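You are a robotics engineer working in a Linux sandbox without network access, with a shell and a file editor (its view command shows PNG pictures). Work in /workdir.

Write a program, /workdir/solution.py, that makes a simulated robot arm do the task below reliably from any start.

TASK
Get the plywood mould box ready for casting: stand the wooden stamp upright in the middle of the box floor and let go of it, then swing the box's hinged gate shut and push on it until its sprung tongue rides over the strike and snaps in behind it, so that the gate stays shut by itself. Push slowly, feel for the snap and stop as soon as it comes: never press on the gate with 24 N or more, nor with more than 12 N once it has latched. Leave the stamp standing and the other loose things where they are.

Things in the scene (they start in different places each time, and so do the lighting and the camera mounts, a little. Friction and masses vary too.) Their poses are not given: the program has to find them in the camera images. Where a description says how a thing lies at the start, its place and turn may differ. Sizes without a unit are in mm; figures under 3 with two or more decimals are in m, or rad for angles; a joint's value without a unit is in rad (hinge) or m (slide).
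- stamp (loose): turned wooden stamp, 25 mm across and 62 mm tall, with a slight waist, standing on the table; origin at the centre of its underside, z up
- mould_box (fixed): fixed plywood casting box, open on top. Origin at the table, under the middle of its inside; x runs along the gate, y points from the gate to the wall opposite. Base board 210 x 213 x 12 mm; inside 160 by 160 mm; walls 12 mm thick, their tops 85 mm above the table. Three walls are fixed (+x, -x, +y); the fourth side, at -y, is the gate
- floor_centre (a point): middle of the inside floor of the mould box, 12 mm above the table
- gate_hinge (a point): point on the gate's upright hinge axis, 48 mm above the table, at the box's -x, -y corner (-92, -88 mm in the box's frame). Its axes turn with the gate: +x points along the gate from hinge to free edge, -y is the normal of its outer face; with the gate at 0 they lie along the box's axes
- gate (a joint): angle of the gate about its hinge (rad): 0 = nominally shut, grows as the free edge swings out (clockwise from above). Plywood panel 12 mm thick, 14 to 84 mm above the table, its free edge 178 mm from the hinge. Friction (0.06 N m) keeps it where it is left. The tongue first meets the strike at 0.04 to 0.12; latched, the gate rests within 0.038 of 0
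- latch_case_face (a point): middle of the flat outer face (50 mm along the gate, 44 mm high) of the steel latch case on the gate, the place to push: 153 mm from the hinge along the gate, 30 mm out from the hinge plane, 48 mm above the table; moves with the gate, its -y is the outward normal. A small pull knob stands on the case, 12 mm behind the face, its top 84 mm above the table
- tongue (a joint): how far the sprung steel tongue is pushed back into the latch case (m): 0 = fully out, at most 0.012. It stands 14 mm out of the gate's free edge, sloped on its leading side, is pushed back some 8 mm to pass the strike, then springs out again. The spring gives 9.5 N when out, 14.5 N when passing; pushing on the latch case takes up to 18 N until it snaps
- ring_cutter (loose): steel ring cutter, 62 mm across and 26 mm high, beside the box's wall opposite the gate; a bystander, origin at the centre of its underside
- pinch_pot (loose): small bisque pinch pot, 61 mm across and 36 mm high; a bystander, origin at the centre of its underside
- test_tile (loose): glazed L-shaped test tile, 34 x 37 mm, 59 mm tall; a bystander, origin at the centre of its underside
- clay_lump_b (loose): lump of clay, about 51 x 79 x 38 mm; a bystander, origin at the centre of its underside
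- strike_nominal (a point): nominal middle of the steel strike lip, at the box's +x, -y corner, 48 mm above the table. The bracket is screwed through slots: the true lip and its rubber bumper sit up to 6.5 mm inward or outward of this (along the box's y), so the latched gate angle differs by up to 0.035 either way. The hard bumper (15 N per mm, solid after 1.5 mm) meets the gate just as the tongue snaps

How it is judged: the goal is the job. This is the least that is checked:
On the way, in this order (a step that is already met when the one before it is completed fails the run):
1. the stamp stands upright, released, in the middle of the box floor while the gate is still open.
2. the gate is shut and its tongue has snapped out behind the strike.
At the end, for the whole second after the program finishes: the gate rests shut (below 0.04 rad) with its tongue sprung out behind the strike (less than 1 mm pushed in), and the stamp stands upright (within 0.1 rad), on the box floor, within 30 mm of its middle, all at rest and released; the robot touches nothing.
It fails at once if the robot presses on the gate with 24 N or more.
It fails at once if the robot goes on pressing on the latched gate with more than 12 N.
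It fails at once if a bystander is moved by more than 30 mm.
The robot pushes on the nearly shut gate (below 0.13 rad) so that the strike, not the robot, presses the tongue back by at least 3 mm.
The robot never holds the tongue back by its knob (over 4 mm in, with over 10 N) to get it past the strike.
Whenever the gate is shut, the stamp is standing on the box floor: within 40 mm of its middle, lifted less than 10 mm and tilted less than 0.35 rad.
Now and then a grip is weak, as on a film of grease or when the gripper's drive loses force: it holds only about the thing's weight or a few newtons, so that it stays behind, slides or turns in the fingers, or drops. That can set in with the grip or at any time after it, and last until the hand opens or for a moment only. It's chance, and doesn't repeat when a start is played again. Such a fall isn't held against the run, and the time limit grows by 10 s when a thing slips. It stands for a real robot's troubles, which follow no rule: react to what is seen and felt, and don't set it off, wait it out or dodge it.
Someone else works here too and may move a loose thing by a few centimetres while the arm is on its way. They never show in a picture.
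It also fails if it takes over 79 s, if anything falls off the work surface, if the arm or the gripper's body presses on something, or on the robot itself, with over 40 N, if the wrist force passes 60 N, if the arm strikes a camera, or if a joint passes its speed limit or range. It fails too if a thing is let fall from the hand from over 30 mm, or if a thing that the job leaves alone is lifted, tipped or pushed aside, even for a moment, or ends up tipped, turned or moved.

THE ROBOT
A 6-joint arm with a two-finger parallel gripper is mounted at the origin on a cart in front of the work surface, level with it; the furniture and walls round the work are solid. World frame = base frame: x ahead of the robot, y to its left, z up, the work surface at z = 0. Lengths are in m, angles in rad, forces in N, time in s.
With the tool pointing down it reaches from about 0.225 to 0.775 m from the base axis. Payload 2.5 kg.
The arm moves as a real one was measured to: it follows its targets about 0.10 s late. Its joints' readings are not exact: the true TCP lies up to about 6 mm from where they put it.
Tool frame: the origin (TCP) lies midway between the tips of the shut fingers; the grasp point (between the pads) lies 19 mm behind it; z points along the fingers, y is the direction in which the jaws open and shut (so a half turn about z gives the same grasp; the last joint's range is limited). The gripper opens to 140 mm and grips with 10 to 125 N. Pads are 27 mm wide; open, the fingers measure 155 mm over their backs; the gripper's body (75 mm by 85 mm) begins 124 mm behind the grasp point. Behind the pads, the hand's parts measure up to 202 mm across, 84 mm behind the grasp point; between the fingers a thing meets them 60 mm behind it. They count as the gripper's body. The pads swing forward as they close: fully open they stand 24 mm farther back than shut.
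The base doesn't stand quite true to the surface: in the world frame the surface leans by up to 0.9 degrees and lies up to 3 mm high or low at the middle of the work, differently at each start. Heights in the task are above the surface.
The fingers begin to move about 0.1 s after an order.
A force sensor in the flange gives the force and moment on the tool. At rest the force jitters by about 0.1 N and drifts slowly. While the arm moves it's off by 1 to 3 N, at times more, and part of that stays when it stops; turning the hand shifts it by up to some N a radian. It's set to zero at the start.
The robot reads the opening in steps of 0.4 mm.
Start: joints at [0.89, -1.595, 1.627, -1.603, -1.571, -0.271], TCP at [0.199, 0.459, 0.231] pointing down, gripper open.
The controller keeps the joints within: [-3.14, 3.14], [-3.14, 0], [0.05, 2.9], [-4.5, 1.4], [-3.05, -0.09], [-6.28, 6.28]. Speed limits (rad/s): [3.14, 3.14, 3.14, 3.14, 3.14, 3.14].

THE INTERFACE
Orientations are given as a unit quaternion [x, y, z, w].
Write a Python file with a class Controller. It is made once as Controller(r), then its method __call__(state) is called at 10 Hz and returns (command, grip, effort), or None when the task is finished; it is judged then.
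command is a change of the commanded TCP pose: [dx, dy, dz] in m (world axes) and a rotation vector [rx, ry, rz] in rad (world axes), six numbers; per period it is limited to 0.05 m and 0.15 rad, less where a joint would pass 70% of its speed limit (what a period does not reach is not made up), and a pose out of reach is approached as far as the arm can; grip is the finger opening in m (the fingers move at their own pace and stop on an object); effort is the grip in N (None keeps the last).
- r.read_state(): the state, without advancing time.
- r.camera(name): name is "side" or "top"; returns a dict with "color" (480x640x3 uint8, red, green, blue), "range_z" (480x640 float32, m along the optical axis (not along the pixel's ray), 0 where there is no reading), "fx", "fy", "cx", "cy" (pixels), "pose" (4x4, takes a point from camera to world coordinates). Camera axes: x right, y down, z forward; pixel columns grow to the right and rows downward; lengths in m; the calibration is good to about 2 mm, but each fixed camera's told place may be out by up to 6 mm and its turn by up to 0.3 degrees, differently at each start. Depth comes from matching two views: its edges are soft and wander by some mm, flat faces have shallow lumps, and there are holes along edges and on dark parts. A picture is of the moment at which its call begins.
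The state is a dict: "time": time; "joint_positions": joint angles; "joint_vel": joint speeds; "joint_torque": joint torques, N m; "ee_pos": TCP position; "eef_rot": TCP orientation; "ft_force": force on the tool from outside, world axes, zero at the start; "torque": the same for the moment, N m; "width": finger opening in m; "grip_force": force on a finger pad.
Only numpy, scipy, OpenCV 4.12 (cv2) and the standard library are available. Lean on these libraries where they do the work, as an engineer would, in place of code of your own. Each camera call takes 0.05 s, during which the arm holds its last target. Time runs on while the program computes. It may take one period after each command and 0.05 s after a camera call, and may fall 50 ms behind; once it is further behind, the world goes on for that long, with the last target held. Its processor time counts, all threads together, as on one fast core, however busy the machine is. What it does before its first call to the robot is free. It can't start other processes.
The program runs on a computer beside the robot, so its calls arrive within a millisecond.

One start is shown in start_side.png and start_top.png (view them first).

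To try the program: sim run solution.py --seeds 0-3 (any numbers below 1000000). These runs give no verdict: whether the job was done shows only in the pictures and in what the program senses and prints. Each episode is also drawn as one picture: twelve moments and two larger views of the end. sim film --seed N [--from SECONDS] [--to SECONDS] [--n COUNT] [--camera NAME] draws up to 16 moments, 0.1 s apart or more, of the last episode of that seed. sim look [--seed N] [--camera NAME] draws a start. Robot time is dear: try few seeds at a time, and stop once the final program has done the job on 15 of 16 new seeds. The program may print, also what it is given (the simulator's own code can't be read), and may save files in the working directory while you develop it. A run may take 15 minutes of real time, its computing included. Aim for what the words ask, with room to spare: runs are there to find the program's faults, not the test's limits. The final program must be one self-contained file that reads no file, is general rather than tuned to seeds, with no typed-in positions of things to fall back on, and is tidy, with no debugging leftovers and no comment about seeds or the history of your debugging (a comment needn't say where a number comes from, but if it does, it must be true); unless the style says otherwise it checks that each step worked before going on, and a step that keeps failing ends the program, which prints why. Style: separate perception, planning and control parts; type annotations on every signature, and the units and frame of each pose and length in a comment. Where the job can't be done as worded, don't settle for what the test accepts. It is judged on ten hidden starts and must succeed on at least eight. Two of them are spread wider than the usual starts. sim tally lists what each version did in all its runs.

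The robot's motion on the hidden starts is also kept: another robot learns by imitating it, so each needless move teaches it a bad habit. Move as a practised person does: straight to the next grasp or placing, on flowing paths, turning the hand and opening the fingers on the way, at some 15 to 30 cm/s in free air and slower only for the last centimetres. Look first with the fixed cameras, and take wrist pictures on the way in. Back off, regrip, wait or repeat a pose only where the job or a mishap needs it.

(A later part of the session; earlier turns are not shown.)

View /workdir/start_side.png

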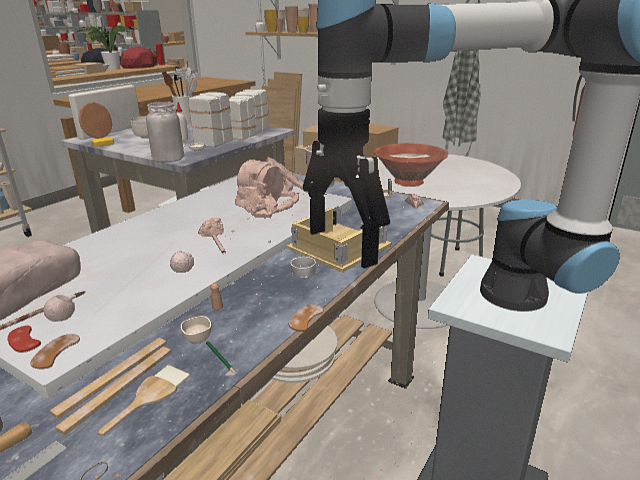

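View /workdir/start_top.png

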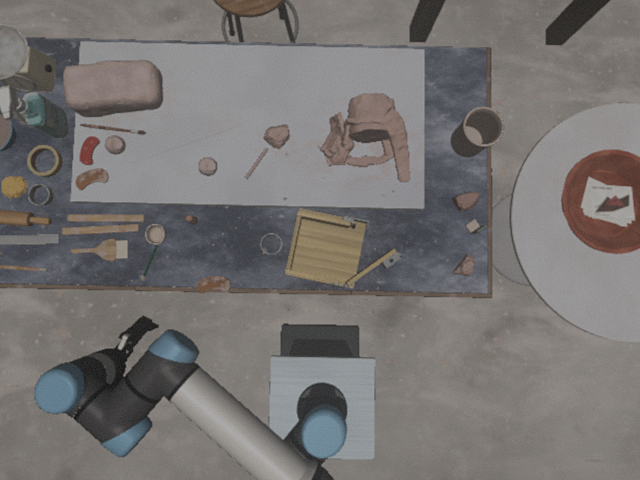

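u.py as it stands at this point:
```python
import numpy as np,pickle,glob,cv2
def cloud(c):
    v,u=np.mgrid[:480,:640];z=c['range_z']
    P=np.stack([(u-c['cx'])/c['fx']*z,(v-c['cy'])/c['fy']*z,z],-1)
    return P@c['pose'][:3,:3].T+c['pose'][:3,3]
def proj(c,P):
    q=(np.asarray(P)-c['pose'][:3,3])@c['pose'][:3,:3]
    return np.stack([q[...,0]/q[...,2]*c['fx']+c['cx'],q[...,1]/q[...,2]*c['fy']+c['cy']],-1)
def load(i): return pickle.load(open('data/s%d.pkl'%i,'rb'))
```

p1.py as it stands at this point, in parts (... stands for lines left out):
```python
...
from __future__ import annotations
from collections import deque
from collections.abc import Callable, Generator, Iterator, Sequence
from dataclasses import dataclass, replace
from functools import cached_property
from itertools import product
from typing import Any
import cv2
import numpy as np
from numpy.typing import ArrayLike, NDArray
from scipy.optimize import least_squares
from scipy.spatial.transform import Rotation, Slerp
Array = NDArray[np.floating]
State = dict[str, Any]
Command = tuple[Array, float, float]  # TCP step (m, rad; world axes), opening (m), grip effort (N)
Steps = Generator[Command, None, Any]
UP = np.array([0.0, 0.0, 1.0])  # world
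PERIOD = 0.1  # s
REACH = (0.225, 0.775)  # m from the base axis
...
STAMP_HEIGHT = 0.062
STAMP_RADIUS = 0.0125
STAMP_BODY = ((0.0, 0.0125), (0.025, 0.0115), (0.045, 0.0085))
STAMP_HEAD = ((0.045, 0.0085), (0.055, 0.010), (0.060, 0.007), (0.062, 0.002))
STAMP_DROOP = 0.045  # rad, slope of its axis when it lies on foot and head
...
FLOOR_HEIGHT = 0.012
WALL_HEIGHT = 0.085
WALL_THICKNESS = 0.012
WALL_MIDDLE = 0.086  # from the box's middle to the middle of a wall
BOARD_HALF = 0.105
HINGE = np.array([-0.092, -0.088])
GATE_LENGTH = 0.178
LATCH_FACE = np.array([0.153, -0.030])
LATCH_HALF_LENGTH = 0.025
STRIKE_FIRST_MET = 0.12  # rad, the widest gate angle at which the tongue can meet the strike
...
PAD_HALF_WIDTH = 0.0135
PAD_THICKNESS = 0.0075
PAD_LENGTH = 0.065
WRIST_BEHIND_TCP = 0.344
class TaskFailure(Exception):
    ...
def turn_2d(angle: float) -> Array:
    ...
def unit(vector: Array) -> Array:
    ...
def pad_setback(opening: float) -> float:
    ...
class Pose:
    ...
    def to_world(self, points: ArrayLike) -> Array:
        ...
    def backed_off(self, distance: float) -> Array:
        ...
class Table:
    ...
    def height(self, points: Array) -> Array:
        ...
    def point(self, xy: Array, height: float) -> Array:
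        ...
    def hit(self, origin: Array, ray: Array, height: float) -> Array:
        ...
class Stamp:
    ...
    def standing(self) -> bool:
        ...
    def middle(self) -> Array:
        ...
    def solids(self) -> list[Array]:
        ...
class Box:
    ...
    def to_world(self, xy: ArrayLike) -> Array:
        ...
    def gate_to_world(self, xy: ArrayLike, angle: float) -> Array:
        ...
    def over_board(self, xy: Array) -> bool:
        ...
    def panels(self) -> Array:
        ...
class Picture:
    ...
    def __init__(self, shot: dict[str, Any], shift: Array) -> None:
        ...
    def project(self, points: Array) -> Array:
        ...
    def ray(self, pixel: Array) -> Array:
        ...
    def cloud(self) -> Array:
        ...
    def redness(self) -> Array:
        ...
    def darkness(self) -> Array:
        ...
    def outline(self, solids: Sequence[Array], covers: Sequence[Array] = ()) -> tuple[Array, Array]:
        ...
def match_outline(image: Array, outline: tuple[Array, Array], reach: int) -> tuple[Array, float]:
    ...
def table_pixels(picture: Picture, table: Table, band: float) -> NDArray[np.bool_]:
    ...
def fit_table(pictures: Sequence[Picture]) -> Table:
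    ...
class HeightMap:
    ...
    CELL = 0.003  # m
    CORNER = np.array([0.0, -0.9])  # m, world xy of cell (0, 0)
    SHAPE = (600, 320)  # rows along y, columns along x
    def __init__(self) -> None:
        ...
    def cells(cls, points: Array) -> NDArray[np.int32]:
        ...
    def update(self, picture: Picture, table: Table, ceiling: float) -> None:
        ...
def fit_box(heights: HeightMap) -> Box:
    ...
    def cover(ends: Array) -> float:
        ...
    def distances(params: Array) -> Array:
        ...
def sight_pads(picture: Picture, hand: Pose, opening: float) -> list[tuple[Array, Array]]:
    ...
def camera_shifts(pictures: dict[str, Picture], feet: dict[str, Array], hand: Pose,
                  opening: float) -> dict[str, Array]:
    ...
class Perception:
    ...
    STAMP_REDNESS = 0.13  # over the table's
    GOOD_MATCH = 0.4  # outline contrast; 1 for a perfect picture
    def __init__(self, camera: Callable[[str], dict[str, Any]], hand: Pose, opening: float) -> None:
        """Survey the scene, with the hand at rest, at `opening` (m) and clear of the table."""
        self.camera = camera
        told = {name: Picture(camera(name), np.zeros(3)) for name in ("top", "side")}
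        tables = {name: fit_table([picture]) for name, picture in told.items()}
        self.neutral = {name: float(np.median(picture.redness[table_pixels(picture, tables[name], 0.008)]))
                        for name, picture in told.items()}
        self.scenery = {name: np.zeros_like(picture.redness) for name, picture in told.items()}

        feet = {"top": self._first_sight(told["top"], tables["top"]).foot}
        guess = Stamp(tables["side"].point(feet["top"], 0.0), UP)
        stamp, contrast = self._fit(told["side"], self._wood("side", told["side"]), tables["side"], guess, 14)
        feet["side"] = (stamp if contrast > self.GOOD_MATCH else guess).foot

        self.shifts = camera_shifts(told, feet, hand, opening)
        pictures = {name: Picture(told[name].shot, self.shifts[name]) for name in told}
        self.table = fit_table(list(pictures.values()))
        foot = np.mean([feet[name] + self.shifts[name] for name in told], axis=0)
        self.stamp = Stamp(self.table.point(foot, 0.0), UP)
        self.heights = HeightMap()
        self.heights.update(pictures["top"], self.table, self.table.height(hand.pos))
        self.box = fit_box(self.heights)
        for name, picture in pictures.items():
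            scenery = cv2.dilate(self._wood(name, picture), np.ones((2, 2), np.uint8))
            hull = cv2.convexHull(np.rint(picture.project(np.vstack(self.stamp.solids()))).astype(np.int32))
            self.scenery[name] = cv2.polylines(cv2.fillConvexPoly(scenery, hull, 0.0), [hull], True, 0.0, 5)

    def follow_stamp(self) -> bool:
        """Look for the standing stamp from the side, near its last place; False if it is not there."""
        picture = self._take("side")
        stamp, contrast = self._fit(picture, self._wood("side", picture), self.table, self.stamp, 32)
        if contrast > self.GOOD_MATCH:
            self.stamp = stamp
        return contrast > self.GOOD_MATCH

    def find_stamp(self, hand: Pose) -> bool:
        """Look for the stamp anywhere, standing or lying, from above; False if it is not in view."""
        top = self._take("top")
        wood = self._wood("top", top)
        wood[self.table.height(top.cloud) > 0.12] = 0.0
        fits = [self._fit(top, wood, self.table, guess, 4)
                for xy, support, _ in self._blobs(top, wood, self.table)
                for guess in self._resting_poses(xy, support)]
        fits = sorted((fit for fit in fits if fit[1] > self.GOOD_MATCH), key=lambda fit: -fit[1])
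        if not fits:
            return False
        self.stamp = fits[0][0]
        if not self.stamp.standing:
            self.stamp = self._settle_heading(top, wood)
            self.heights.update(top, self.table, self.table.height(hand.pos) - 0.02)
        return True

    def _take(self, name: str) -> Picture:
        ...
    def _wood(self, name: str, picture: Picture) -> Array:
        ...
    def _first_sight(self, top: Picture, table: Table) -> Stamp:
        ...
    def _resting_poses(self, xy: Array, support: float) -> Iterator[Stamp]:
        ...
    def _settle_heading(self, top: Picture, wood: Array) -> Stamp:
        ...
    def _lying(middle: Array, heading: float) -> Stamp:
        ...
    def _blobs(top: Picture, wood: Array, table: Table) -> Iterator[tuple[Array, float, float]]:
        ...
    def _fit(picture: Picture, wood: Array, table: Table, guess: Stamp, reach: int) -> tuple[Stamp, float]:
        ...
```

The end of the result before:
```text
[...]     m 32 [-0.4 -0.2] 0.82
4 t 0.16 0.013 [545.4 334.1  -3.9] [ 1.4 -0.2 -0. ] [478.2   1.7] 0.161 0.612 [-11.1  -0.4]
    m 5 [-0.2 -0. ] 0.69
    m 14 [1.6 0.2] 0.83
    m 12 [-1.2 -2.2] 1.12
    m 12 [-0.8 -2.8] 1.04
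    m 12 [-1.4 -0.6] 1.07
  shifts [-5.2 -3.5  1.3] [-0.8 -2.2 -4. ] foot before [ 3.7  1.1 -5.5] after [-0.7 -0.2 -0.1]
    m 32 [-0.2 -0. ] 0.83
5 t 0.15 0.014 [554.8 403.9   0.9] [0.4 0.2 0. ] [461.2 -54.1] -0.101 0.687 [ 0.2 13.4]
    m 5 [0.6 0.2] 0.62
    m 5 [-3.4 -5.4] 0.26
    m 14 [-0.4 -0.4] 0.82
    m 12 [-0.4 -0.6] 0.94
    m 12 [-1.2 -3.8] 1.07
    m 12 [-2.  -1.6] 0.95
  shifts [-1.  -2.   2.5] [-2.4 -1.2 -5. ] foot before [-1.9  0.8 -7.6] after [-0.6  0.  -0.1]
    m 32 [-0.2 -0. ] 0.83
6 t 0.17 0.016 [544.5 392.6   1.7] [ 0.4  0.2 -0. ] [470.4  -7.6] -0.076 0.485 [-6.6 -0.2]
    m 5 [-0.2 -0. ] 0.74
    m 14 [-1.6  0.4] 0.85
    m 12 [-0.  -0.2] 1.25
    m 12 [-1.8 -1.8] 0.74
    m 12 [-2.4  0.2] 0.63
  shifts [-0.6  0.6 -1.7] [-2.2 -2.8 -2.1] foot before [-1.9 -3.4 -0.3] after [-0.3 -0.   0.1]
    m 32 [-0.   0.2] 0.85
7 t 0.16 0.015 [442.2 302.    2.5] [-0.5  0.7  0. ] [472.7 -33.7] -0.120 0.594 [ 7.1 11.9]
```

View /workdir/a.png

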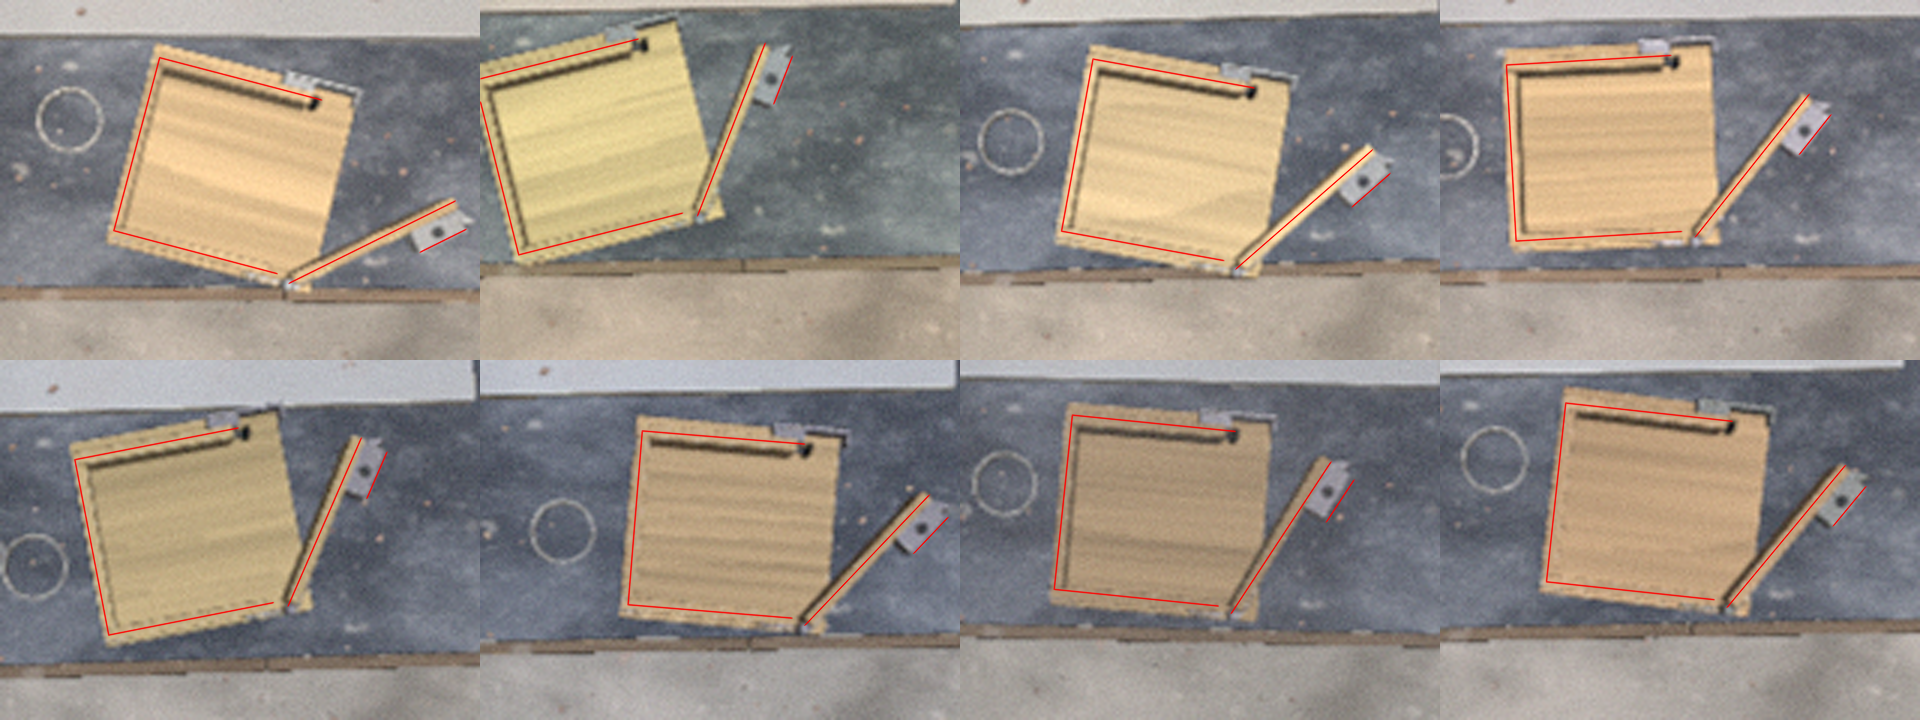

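```bash
cd /workdir; cat > p2.py <<'E'


# --------------------------------------------------------------------------------------------
# Planning
# --------------------------------------------------------------------------------------------

FREE_SPEED = 0.26  # m/s
NEAR_SPEED = 0.10  # m/s, among things
TOUCH_SPEED = 0.015  # m/s, where a contact is expected
TURN_SPEED = 1.1  # rad/s
CLEAR_HEIGHT = WALL_HEIGHT + 0.025  # m, at which fingertips and stamp cross the box's walls


@dataclass(frozen=True)
class Waypoint:
    """A corner of a path, and how it is reached."""

    pose: Pose
    speed: float = FREE_SPEED  # m/s on the way here
    opening: float | None = None  # m on arrival; None leaves the fingers as they are
    rounding: float = 0.0  # m before and after the corner over which it is rounded off


@dataclass(frozen=True)
class Grasp:
    """A way to hold the stamp."""

    pose: Pose  # on closing the fingers
    opening: float  # m, before closing
    foot: Array  # m, tool: the stamp's foot
    axis: Array  # tool: the stamp's axis

    def holding(self, foot: Array, rot: Rotation) -> Pose:
        """The TCP pose with turn `rot` that has the held stamp's foot at `foot` (m, world)."""
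        return Pose(foot - rot.apply(self.foot), rot)


def hand_rotation(jaw_heading: float, lean: float = 0.0) -> Rotation:
    """Fingers down, tool y level at `jaw_heading` (rad, world), then turned by `lean` (rad) about it."""
    return Rotation.from_euler("ZY", [jaw_heading - np.pi / 2, np.pi + lean])


def turn_between(first: Rotation, second: Rotation) -> float:
    """The angle (rad) from one orientation to another."""
    return float((second * first.inv()).magnitude())


def hand_points(opening: float) -> Array:
    """Points (m, tool) spread over the pads, linkage, body and wrist at `opening` (m)."""
    tip, inner = -pad_setback(opening), opening / 2
    linkage = max(inner + 0.034, 0.064)
    blocks = [(PAD_HALF_WIDTH, (side * inner, side * (inner + PAD_THICKNESS)), (tip - PAD_LENGTH, tip))
              for side in (1.0, -1.0)]
    blocks += [(0.019, (-inner - 0.034, inner + 0.034), (tip - 0.095, tip - PAD_LENGTH)),
               (0.019, (-linkage, linkage), (-0.143, tip - 0.095)),
               (0.0425, (-0.0425, 0.0425), (-0.25, -0.143)),
               (0.06, (-0.06, 0.06), (-0.4, -0.25))]
    points = []
    for half_width, ys, zs in blocks:
        spacing = 0.007 if half_width == PAD_HALF_WIDTH else 0.016
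        axes = [np.linspace(*ends, int(abs(ends[1] - ends[0]) / spacing) + 2)
                for ends in ((-half_width, half_width), ys, zs)]
        block = np.stack(np.meshgrid(*axes), axis=-1)
        shell = np.ones(block.shape[:3], bool)
        shell[1:-1, 1:-1, 1:-1] = False
        points.append(block[shell])
    return np.vstack(points)


class Planner:
    """Chooses grasps and lays paths, from what perception knows at the time of its making."""

    MARGINS = ((0.014, 0.0), (0.008, 0.7), (0.003, 3.0))  # room left (m), its cost (rad of turning)
    PUSH_HEIGHT = 0.036  # m, of the fingertips on the latch case

    def __init__(self, seen: Perception) -> None:
        """Map the obstacles: the box from its known shape, the rest as seen, the stamp left out."""
        self.table, self.box, self.stamp = seen.table, seen.box, seen.stamp
        cells, cell = HeightMap.cells, HeightMap.CELL
        things = np.where(seen.heights.grid > 0.012, seen.heights.grid, 0.0).astype(np.float32)
        for stamp in (seen.mapped_stamp, seen.stamp):
            ends = cells(np.array([stamp.foot, stamp.foot + stamp.axis * STAMP_HEIGHT]))
            cv2.polylines(things, [ends], False, 0.0, round(0.046 / cell))
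        corners = self.box.to_world(BOARD_HALF * np.array([[-1, -1], [-1, 1], [1, 1], [1, -1]]))
        self.ground = cv2.fillConvexPoly(np.zeros_like(things), cells(corners), FLOOR_HEIGHT)
        things[self.ground > 0] = 0.0
        cv2.polylines(things, list(cells(self.box.panels())), False, WALL_HEIGHT, round(WALL_THICKNESS / cell))
        self.swollen = []
        for margin, _ in self.MARGINS:
            disc = cv2.getStructuringElement(cv2.MORPH_ELLIPSE, (2 * round(margin / cell) + 1,) * 2)
            self.swollen.append(np.maximum(cv2.dilate(things + margin * (things > 0), disc), self.ground))

    def grasp(self, hand: Pose) -> tuple[Grasp, Pose, bool]:
        """The grasp, the pose in which to let go, and whether that leaves the stamp standing.

        A fallen stamp is taken with a leaning hand, so that a quarter turn stands it up. Where there
        is no room for that, it is first laid in the middle of the box, where there is.
        """
        if self.stamp.standing:
            options = ((grasp, True) for grasp in self._standing_grasps())
        else:
            options = (*((grasp, True) for grasp in self._lying_grasps((40, 48, 56))),
                       *((grasp, False) for grasp in self._lying_grasps((0, 15, -15, 30, -30))))
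        ranked = sorted(((self._approach_cost(hand, grasp) + (0.0 if stands else 10.0), grasp, stands)
                         for grasp, stands in options), key=lambda option: option[0])
        for cost, grasp, stands in ranked:
            release = self._release(grasp, stands) if np.isfinite(cost) else None
            if release is not None:
                return grasp, release, stands
        raise TaskFailure("there is no room for the hand to take the stamp where it is")

    def approach(self, hand: Pose, grasp: Grasp) -> list[Waypoint]:
        """From `hand` to a point behind the grasp, from where the fingers slide straight in."""
        behind = Pose(grasp.pose.backed_off(0.11), grasp.pose.rot)
        entry = Pose(grasp.pose.backed_off(0.055), grasp.pose.rot)
        return [*self._cross(hand, behind, 0.0, grasp.opening), Waypoint(entry, 0.2)]

    def carry(self, grasp: Grasp, release: Pose) -> list[Waypoint]:
        """From the grasp over the wall and down, slowing for the floor and ending a little below it."""
        lifted = Pose(grasp.pose.pos + 0.05 * UP, grasp.pose.rot)
        above = Pose(release.pos + (CLEAR_HEIGHT - FLOOR_HEIGHT + 0.005) * UP, release.rot)
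        hanging = max(0.0, -release.rot.apply(grasp.foot)[2])
        down = [Waypoint(Pose(release.pos + height * UP, release.rot), speed)
                for height, speed in ((0.03, 0.2), (0.006, 0.06), (-0.004, TOUCH_SPEED))]
        return [Waypoint(lifted, 0.18, rounding=0.03), *self._cross(lifted, above, hanging, None), *down]

    def withdraw(self, hand: Pose) -> list[Waypoint]:
        """Off the stamp along the fingers, and on up until the fingertips clear the walls."""
        off = hand.backed_off(0.045)
        top = self.table.point(off, max(CLEAR_HEIGHT + 0.01, self.table.height(off) + 0.01))
        return [Waypoint(Pose(off, hand.rot), 0.18, rounding=0.02), Waypoint(Pose(top, hand.rot), rounding=0.03)]

    def push_pose(self, angle: float, flip: float) -> Pose:
        """The shut fingers' edge flat on the latch case, the gate at `angle` (rad); `flip` is 0 or pi."""
        xy = self.box.gate_to_world(LATCH_FACE - [0.0, PAD_HALF_WIDTH], angle)
        return Pose(self.table.point(xy, self.PUSH_HEIGHT), hand_rotation(self.box.yaw - angle + flip))

    def push_flip(self, hand: Pose) -> float:
        """Which edge of the fingers (0 or pi, rad) pushes with the least turning from `hand`."""
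        return min((0.0, np.pi), key=lambda flip: turn_between(hand.rot, self.push_pose(self.box.gate, flip).rot))

    def behind_gate(self, flip: float) -> float:
        """The angle (rad) along the gate's swing at which the fingers come down behind it."""
        points = hand_points(0.0)
        angles = self.box.gate + np.array([0.2, 0.16, 0.12, 0.08])
        costs = [self._crowding(self.push_pose(angle, flip).to_world(points)) for angle in angles]
        if not np.isfinite(min(costs)):
            raise TaskFailure("there is no room for the fingers behind the gate")
        return float(angles[np.argmin(costs)])

    def to_gate(self, start: float, flip: float) -> list[Waypoint]:
        """Over the gate to above the swing's `start` (rad), shutting the fingers on the way."""
        down = self.push_pose(start, flip)
        return [Waypoint(Pose(self.table.point(down.pos, CLEAR_HEIGHT + 0.01), down.rot), opening=0.0, rounding=0.035)]

    def swing(self, start: float, flip: float) -> list[Waypoint]:
        """Down at `start` (rad) and round the hinge, until a little before the tongue can meet the strike."""
        meet, end = min(self.box.gate - 0.05, start - 0.1), STRIKE_FIRST_MET + 0.05
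        path = [Waypoint(self.push_pose(start, flip), 0.18, rounding=0.02)]
        for angle in np.arange(start - 0.1, end, -0.05):
            path.append(Waypoint(self.push_pose(angle, flip), 0.07 if angle > meet or angle < end + 0.06 else 0.15))
        return [*path, Waypoint(self.push_pose(end, flip), 0.06)]

    def _standing_grasps(self) -> Iterator[Grasp]:
        """Grasps from above; the stamp's weight hangs below the pads, which keeps it upright."""
        for opening, height, heading in product((0.06, 0.044), (0.03, 0.042), np.radians(np.arange(0, 360, 10))):
            yield self._grasp_at(Pose(self.stamp.foot + height * UP, hand_rotation(heading)), opening)

    def _lying_grasps(self, leans: Sequence[float]) -> Iterator[Grasp]:
        """Grasps across the lying stamp, the hand leaning towards its head by each of `leans` (degrees)."""
        heading = np.arctan2(self.stamp.axis[1], self.stamp.axis[0])
        ground = self.stamp.middle - (STAMP_RADIUS - STAMP_DROOP * STAMP_HEIGHT / 2) * UP
        along = unit(self.stamp.axis * [1.0, 1.0, 0.0])
        for opening, lean, side in product((0.05, 0.038), np.radians(leans), (1.0, -1.0)):
            rot = hand_rotation(heading + side * np.pi / 2, side * lean)
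            corner = ground + 0.0035 * UP - 0.004 * along
            offset = rot.apply([side * PAD_HALF_WIDTH * np.sign(lean), 0.0, 0.0])
            yield self._grasp_at(Pose(corner + offset * np.sign(offset[2]), rot), opening)

    def _grasp_at(self, pose: Pose, opening: float) -> Grasp:
        """The grasp that closing from `opening` (m) at `pose` gives."""
        into_tool = pose.rot.inv()
        return Grasp(pose, opening, into_tool.apply(self.stamp.foot - pose.pos), into_tool.apply(self.stamp.axis))

    def _approach_cost(self, hand: Pose, grasp: Grasp) -> float:
        """Turning (rad) plus penalties for a tight, narrow or shallow grasp; infinite if impossible."""
        turn = turn_between(hand.rot, grasp.pose.rot)
        if turn > 2.0 and self.stamp.standing or not self._reachable(hand, grasp.pose):
            return np.inf
        shallow = 1.0 if self.stamp.standing and grasp.foot[2] > 0.035 else 0.0
        narrow = 0.8 if grasp.opening < 0.048 else 0.0
        return turn + shallow + narrow + self._crowding(grasp.pose.to_world(hand_points(grasp.opening)))

    def _release(self, grasp: Grasp, stand: bool) -> Pose | None:
        """The handiest pose that stands (or lays) the held stamp in the middle of the box, if any."""
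        middle = self.table.point(self.box.centre, FLOOR_HEIGHT)
        points = hand_points(grasp.opening)
        righting = Rotation.align_vectors([UP], [self.stamp.axis])[0] if stand else Rotation.identity()
        best, release = np.inf, None
        for turn in np.radians(np.arange(-180, 180, 15)):
            spin = Rotation.from_rotvec(turn * UP)
            rot, axis = spin * righting * grasp.pose.rot, (spin * righting).apply(self.stamp.axis)
            foot = middle if stand else middle + STAMP_RADIUS * UP - axis * [1.0, 1.0, 0.0] * STAMP_HEIGHT * 0.7
            pose = grasp.holding(foot, rot)
            if not self._reachable(grasp.pose, pose):
                continue
            cost = turn_between(grasp.pose.rot, rot) + self._crowding(pose.to_world(points))
            if stand:
                cost += 0.9 * turn_between(rot, self.push_pose(self.box.gate, self.push_flip(pose)).rot)
            elif axis[:2] @ unit(self.box.centre) < 0.0:
                continue
            if cost < best:
                best, release = cost, pose
        return release

    def _cross(self, start: Pose, end: Pose, hanging: float, opening: float | None) -> list[Waypoint]:
        """From `start` to `end`, straight but for rising over the box; a load hangs `hanging` (m) below."""
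        shares = np.linspace(0.0, 1.0, 41)
        line = start.pos + shares[:, None] * (end.pos - start.pos)
        over_box = np.flatnonzero(np.abs((line[:, :2] - self.box.centre) @ turn_2d(self.box.yaw)).max(axis=1) < 0.14)
        path = []
        for i in sorted(set(over_box[[0, -1]])) if len(over_box) else ():
            if self.table.height(line[i]) < CLEAR_HEIGHT + hanging:
                rot = Slerp([0.0, 1.0], Rotation.concatenate([start.rot, end.rot]))(shares[i])
                path.append(Waypoint(Pose(self.table.point(line[i], CLEAR_HEIGHT + hanging), rot), rounding=0.04))
        return [*path, Waypoint(end, opening=opening, rounding=0.045)]

    def _crowding(self, points: Array) -> float:
        """Penalty (rad of turning) for how near world points (m) come to obstacles; infinite if they touch."""
        cols, rows = HeightMap.cells(points).T
        heights = self.table.height(points)
        for (_, penalty), swollen in zip(self.MARGINS, self.swollen):
            if (heights > swollen[rows, cols]).all():
                return penalty
        return np.inf

    @staticmethod
    def _reachable(start: Pose, end: Pose) -> bool:
        """Whether the wrist keeps off the arm's own column, and within its stretch, on the way to `end`."""
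        shares = np.array([0.5, 0.75, 1.0])
        turns = Rotation.from_rotvec(shares[:, None] * (end.rot * start.rot.inv()).as_rotvec()) * start.rot
        wrists = start.pos + shares[:, None] * (end.pos - start.pos) - turns.apply(WRIST_BEHIND_TCP * UP)
        radii = np.linalg.norm(wrists[:, :2], axis=1)
        return bool(radii.min() > 0.31 and radii.max() < 0.76)


def sample_path(start: Waypoint, path: Sequence[Waypoint]) -> list[tuple[Pose, float]]:
    """The pose and opening (m) for each control period along `path`, its corners rounded."""
    corners = [start, *path]
    places = np.array([corner.pose.pos for corner in corners])
    turns = Rotation.concatenate([corner.pose.rot for corner in corners])
    lengths = np.linalg.norm(np.diff(places, axis=0), axis=1) + 1e-9
    durations = np.maximum(lengths / [corner.speed for corner in path],
                           (turns[1:] * turns[:-1].inv()).magnitude() / TURN_SPEED)
    knots = np.concatenate([[0.0], np.cumsum(durations)])
    times = np.linspace(0.0, knots[-1], max(1, round(knots[-1] / PERIOD)) + 1)[1:]
    points = np.column_stack([np.interp(times, knots, column) for column in places.T])
    velocities = np.diff(places, axis=0) / durations[:, None]
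    for i in range(1, len(path)):
        legs = slice(i - 1, i + 1)
        half = np.min(np.minimum(corners[i].rounding / lengths[legs], 0.5) * durations[legs])
        if half > 0.0:
            bend = np.maximum(half - np.abs(times - knots[i]), 0.0) ** 2 / (4 * half)
            points += bend[:, None] * (velocities[i] - velocities[i - 1])
    openings = [start.opening]
    for corner in path:
        openings.append(openings[-1] if corner.opening is None else corner.opening)
    rotations = Slerp(knots, turns)(times)
    return [(Pose(point, rotations[i]), float(np.interp(times[i], knots, openings))) for i, point in enumerate(points)]
E
cat > p3.py <<'E'


# --------------------------------------------------------------------------------------------
# Control
# --------------------------------------------------------------------------------------------


class Arm:
    """Turns paths into one command per period. Paths given one after another flow into each other."""

    SMOOTHING = np.array([1.0, 2.0, 2.0, 1.0]) / 6.0  # weights of the last path samples
    EFFORT = 20.0  # N

    def __init__(self, state: State) -> None:
        """Start at rest in the pose of `state`."""
        self.state = state
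        self.target = self.pose  # the pose last commanded
        self.opening = float(state["width"])  # m, last commanded
        self.recent = deque([self.target] * len(self.SMOOTHING), maxlen=len(self.SMOOTHING))
        self.forces: deque[Array] = deque([state["ft_force"]], maxlen=3)
        self.force_zero = np.zeros(3)  # N, world

    @property
    def pose(self) -> Pose:
        """The measured TCP pose."""
        return Pose(np.asarray(self.state["ee_pos"]), Rotation.from_quat(self.state["eef_rot"]))

    @property
    def heading_for(self) -> Pose:
        """The latest path sample, from which the next path starts."""
        return self.recent[-1]

    @property
    def force(self) -> Array:
        """Force on the tool (N, world) since the last `tare`."""
        return self.state["ft_force"] - self.force_zero

    def sense(self, state: State) -> None:
        """Take in this period's state."""
        self.state = state
        self.forces.append(state["ft_force"])

    def tare(self) -> None:
        """Take the latest force readings as zero."""
        self.force_zero = np.median(self.forces, axis=0)

    def plot(self, path: Sequence[Waypoint]) -> list[tuple[Pose, float]]:
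        """The samples of `path`, carrying on from the present one."""
        return sample_path(Waypoint(self.heading_for, opening=self.opening), path)

    def step(self, pose: Pose, opening: float) -> Steps:
        """One period towards the path sample `pose`, at `opening` (m)."""
        self.recent.append(pose)
        self.opening = opening
        yield self._command(Pose(self.SMOOTHING @ [sample.pos for sample in self.recent],
                                 Rotation.concatenate([sample.rot for sample in self.recent]).mean(self.SMOOTHING)))

    def jump(self, pose: Pose) -> Steps:
        """One period straight to `pose`, dropping whatever motion was under way."""
        self.recent.extend([pose] * len(self.SMOOTHING))
        yield self._command(pose)

    def follow(self, path: Sequence[Waypoint], until: Callable[[], bool] = bool, stop: bool = False) -> Steps:
        """Move along `path`, and come to rest if `stop`. Returns True at once when `until` holds."""
        samples = self.plot(path)
        for pose, opening in samples + samples[-1:] * (len(self.SMOOTHING) - 1 if stop else 0):
            yield from self.step(pose, opening)
            if until():
                return True
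        return False

    def come_to_rest(self) -> Steps:
        """Let the motion under way run out."""
        for _ in self.SMOOTHING:
            yield from self.step(self.heading_for, self.opening)

    def set_fingers(self, opening: float) -> Steps:
        """Move the fingers towards `opening` (m), until they are there or stop on something."""
        for period in range(25):
            before = self.state["width"]
            yield from self.step(self.heading_for, opening)
            width = self.state["width"]
            if abs(width - opening) < 0.004 or period >= 2 and abs(width - before) < 0.0005:
                return

    def _command(self, pose: Pose) -> Command:
        """The command that moves the target to `pose`."""
        change = np.concatenate([pose.pos - self.target.pos, (pose.rot * self.target.rot.inv()).as_rotvec()])
        self.target = pose
        return change, self.opening, self.EFFORT


class Controller:
    """Runs the job step by step, checking each step and repeating it after a mishap."""

    STAMP_TRIES = 5
    HELD_WIDTH = (0.012, 0.03)  # m, finger openings at which the stamp is in the hand
    BUMP_FORCE = 12.0  # N, a contact where none was planned
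    FLOOR_FORCE = 3.0  # N
    PLACING_TOLERANCE = 0.018  # m from the middle of the floor

    STRIKE_FORCE = 4.0  # N, well above the hinge's friction
    PUSH_LIMIT = 21.0  # N

    def __init__(self, r: Any) -> None:
        """`r` is the robot's interface."""
        self.camera = r.camera
        self.arm = Arm(r.read_state())
        self.home = self.arm.pose  # leaves both cameras a clear view
        self.seen = Perception(self.camera, self.arm.pose, self.arm.opening)
        self.job = self._job()

    def __call__(self, state: State) -> Command | None:
        """The next command, or None when the job is over."""
        self.arm.sense(state)
        try:
            return next(self.job, None)
        except TaskFailure as failure:
            print(f"Stopped at {state['time']:.1f} s: {failure}.")
            return None

    def _job(self) -> Steps:
        """The whole job."""
        for _ in range(self.STAMP_TRIES):
            if (yield from self._move_stamp()) and (yield from self._check_stamp_on_way_to_gate()):
                break
            yield from self._look_for_stamp()
        else:
            raise TaskFailure(f"the stamp did not get to stand in the box in {self.STAMP_TRIES} tries")
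        yield from self._shut_gate()
        print("The stamp stands in the box and the gate is latched.")

    def _holding(self) -> bool:
        """Whether the fingers are stopped by the stamp."""
        return self.HELD_WIDTH[0] < self.arm.state["width"] < self.HELD_WIDTH[1]

    def _bumped(self) -> bool:
        """Whether the hand has run into something."""
        return bool(np.linalg.norm(self.arm.force) > self.BUMP_FORCE)

    def _move_stamp(self) -> Steps:
        """Take the stamp and put it in the box. Returns whether it was let go of there, upright."""
        arm = self.arm
        plan = yield from self._reach_for_stamp()
        if plan is None:
            return False
        planner, grasp, release, stands = plan
        yield from arm.set_fingers(0.0)
        if not self._holding():
            print("The fingers missed the stamp.")
            yield from arm.set_fingers(grasp.opening)
            yield from arm.follow(planner.withdraw(arm.heading_for))
            return False

        def dropped_or_down() -> bool:
            """Whether the stamp has left the fingers or met the floor."""
            nearly_there = np.linalg.norm(arm.pose.pos - release.pos) < 0.035
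            if not nearly_there:
                arm.tare()
            return not self._holding() or nearly_there and arm.force[2] > self.FLOOR_FORCE

        yield from arm.follow(planner.carry(grasp, release), dropped_or_down, stop=True)
        delivered = self._holding()
        if delivered:
            yield from arm.jump(arm.pose)
        else:
            print("The stamp slipped out of the fingers.")
        yield from arm.set_fingers(grasp.opening)
        yield from arm.follow(planner.withdraw(arm.heading_for))
        return delivered and stands

    def _reach_for_stamp(self) -> Steps:
        """Put the open fingers round the stamp, watching it on the way. Returns the plan, or None."""
        arm, seen = self.arm, self.seen
        planner = Planner(seen)
        grasp, release, stands = planner.grasp(arm.heading_for)
        watch = seen.stamp.standing and not seen.box.over_board(seen.stamp.foot)
        samples = deque(arm.plot(planner.approach(arm.heading_for, grasp)))
        while samples:
            yield from arm.step(*samples.popleft())
            if watch and len(samples) in (0, 5):
                if not seen.follow_stamp():
                    print("The stamp is no longer where it was.")
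                    return None
                if np.linalg.norm(seen.stamp.foot - planner.stamp.foot) > 0.005:
                    print("The stamp has been moved.")
                    planner = Planner(seen)
                    grasp, release, stands = planner.grasp(arm.heading_for)
                    samples = deque(arm.plot(planner.approach(arm.heading_for, grasp)))
        arm.tare()
        if (yield from arm.follow([Waypoint(grasp.pose, NEAR_SPEED)], self._bumped, stop=True)):
            print("The fingers ran into something.")
            yield from arm.jump(Pose(arm.pose.backed_off(0.005), arm.pose.rot))
            yield from arm.follow(planner.withdraw(arm.heading_for))
            return None
        return planner, grasp, release, stands

    def _look_for_stamp(self) -> Steps:
        """Find the stamp again, taking the arm out of the view if need be."""
        yield from self.arm.come_to_rest()
        if not self.seen.find_stamp(self.arm.pose):
            yield from self.arm.follow([Waypoint(self.home)], stop=True)
            if not self.seen.find_stamp(self.arm.pose):
                raise TaskFailure("the stamp is lost from view")

    def _check_stamp_on_way_to_gate(self) -> Steps:
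        """Move over the gate, which uncovers the box. Returns whether the stamp stands in its middle."""
        arm, seen = self.arm, self.seen
        planner = Planner(seen)
        flip = planner.push_flip(arm.heading_for)
        yield from arm.follow(planner.to_gate(planner.behind_gate(flip), flip))
        return (seen.find_stamp(arm.pose) and seen.stamp.standing
                and np.linalg.norm(seen.stamp.foot[:2] - seen.box.centre) < self.PLACING_TOLERANCE)

    def _shut_gate(self) -> Steps:
        arm = self.arm
        planner = Planner(self.seen)
        flip = planner.push_flip(arm.heading_for)
        arm.tare()
        yield from arm.follow(planner.swing(planner.behind_gate(flip), flip), self._bumped)
        n = np.append(turn_2d(planner.box.yaw)[:, 1], 0)
        yield from arm.follow([Waypoint(planner.push_pose(0.15, flip), 0.012)])
        arm.tare()
        yield from arm.follow([Waypoint(planner.push_pose(a, flip), 0.012) for a in (0.1, 0.05, 0.0, -0.03)],
                              lambda: -arm.force @ n > self.STRIKE_FORCE)
        peak = 0
        for i in range(120):
            yield from arm.jump(Pose(arm.target.pos + n * 0.0002, arm.target.rot))
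            f = -arm.force @ n
            peak = max(peak, f)
            if f > self.PUSH_LIMIT or (i > 10 and f < 0.6 * peak):
                break
        for i in range(8):
            yield from arm.jump(Pose(arm.target.pos - n * 0.0005, arm.target.rot))
        p = arm.target
        yield from arm.follow([Waypoint(Pose(p.pos - n * 0.02 + 0.03 * UP, p.rot), 0.1)], stop=True)
E
python3 - <<'E'
s=open('/workdir/p1.py').read()
s=s.replace("""        self.stamp = Stamp(self.table.point(foot, 0.0), UP)
""","""        self.stamp = Stamp(self.table.point(foot, 0.0), UP)
        self.mapped_stamp = self.stamp  # where the height map shows it
""")
s=s.replace("""            self.heights.update(top, self.table, self.table.height(hand.pos) - 0.02)
""","")
s=s.replace("def find_stamp(self, hand: Pose)","def find_stamp(self)")
open('/workdir/p1.py','w').write(s)
s=open('/workdir/p3.py').read()
s=s.replace("find_stamp(self.arm.pose)","find_stamp()").replace("find_stamp(arm.pose)","find_stamp()")
open('/workdir/p3.py','w').write(s)
E
cat > tail.py <<'E'


import pickle, time
_Base = Controller
class Controller(_Base):
    def __init__(s, r):
        s.log=[]; s.shots=[]; s.r=r; s.notes=[]
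        class R:
            read_state=staticmethod(r.read_state)
            @staticmethod
            def camera(n):
                st=r.read_state(); c=r.camera(n); s.shots.append((n,st,c)); return c
        super().__init__(R)
    def __call__(s, st):
        t=time.process_time()
        try:
            c=super().__call__(st)
        except Exception:
            import traceback; traceback.print_exc(); print(traceback.format_exc()); c=None
        g=s.job; names=[]
        while g is not None and getattr(g,'gi_frame',None) is not None:
            names.append(g.gi_code.co_name); g=g.gi_yieldfrom
        s.log.append((st,s.arm.target.pos,s.arm.opening,'/'.join(names[1:]),time.process_time()-t))
        if c is None or st['time']>76 and st['time']<76.12:
            for n in('top','side'): s.shots.append((n,st,s.r.camera(n)))
            P=s.seen; name='data/r_%.4f.pkl'%s.shots[0][2]['pose'][0,3]
            print(name,'stamp off centre',((P.stamp.foot[:2]-P.box.centre)*1e3).round(1),'gate %.2f yaw %.2f'%(P.box.gate,P.box.yaw))
            pickle.dump(dict(log=s.log,shots=s.shots,shifts=P.shifts,box=(P.box.centre,P.box.yaw,P.box.gate),table=(P.table.slope,P.table.level)),open(name,'wb'))
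        return c
E
cat > mk.sh <<'E'
cat p1.py p2.py p3.py > solution.py; cat solution.py tail.py > dev.py
E
sh mk.sh
cat > t2.py <<'E'
from u import load
import time,sys
from solution import *
np.set_printoptions(precision=3,suppress=True)
for i in range(8):
    d=load(i);st=d['st'];hand=Pose(st['ee_pos'],Rotation.from_quat(st['eef_rot']))
    P=Perception(lambda n:d[n][0],hand,st['width']);t=time.process_time();pl=Planner(P);t1=time.process_time();g,r,s=pl.grasp(hand);t2=time.process_time()
    hd=lambda p:np.arctan2(*p.rot.apply([0,1,0])[1::-1]).round(2)
    f=pl.push_flip(r)
    print(i,'%.3f %.3f'%(t1-t,t2-t1),g.pose.pos,hd(g.pose),g.opening,g.foot,r.pos,hd(r),hd(pl.push_pose(P.box.gate,f)),pl.behind_gate(f)-P.box.gate,P.find_stamp(),g.pose.rot.apply([0,0,1]))
E
OMP_NUM_THREADS=1 python3 t2.py
```

```text
0 0.006 0.044 [0.469 0.328 0.031] -0.35 0.06 [0.   0.   0.03] [ 0.468 -0.016  0.04 ] -0.35 -1.11 0.20000000000000007 True [-0. -0. -1.]
1 0.006 0.043 [0.502 0.423 0.026] -0.35 0.06 [0.   0.   0.03] [0.466 0.076 0.038] -0.35 -0.4 0.20000000000000007 True [-0. -0. -1.]
2 0.007 0.046 [0.527 0.394 0.03 ] -0.52 0.06 [ 0.   -0.    0.03] [ 0.457 -0.013  0.037] -0.52 -0.89 0.20000000000000007 True [-0. -0. -1.]
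3 0.006 0.043 [0.498 0.423 0.027] -0.35 0.06 [0.   0.   0.03] [0.471 0.035 0.039] -0.35 -0.69 0.20000000000000007 True [-0. -0. -1.]
4 0.006 0.043 [0.545 0.334 0.026] -0.35 0.06 [0.   0.   0.03] [0.478 0.002 0.039] -0.35 -0.45 0.19999999999999996 True [-0. -0. -1.]
5 0.006 0.042 [0.555 0.404 0.031] -0.7 0.06 [0.   0.   0.03] [ 0.461 -0.054  0.037] -0.7 -0.79 0.19999999999999996 True [-0. -0. -1.]
6 0.006 0.043 [0.545 0.393 0.032] -0.7 0.06 [0.   0.   0.03] [ 0.47  -0.008  0.044] -0.7 -0.56 0.2 True [-0. -0. -1.]
7 0.006 0.043 [0.442 0.302 0.032] -0.35 0.06 [0.   0.   0.03] [ 0.473 -0.034  0.041] -0.35 -0.71 0.20000000000000007 True [-0. -0. -1.]
```

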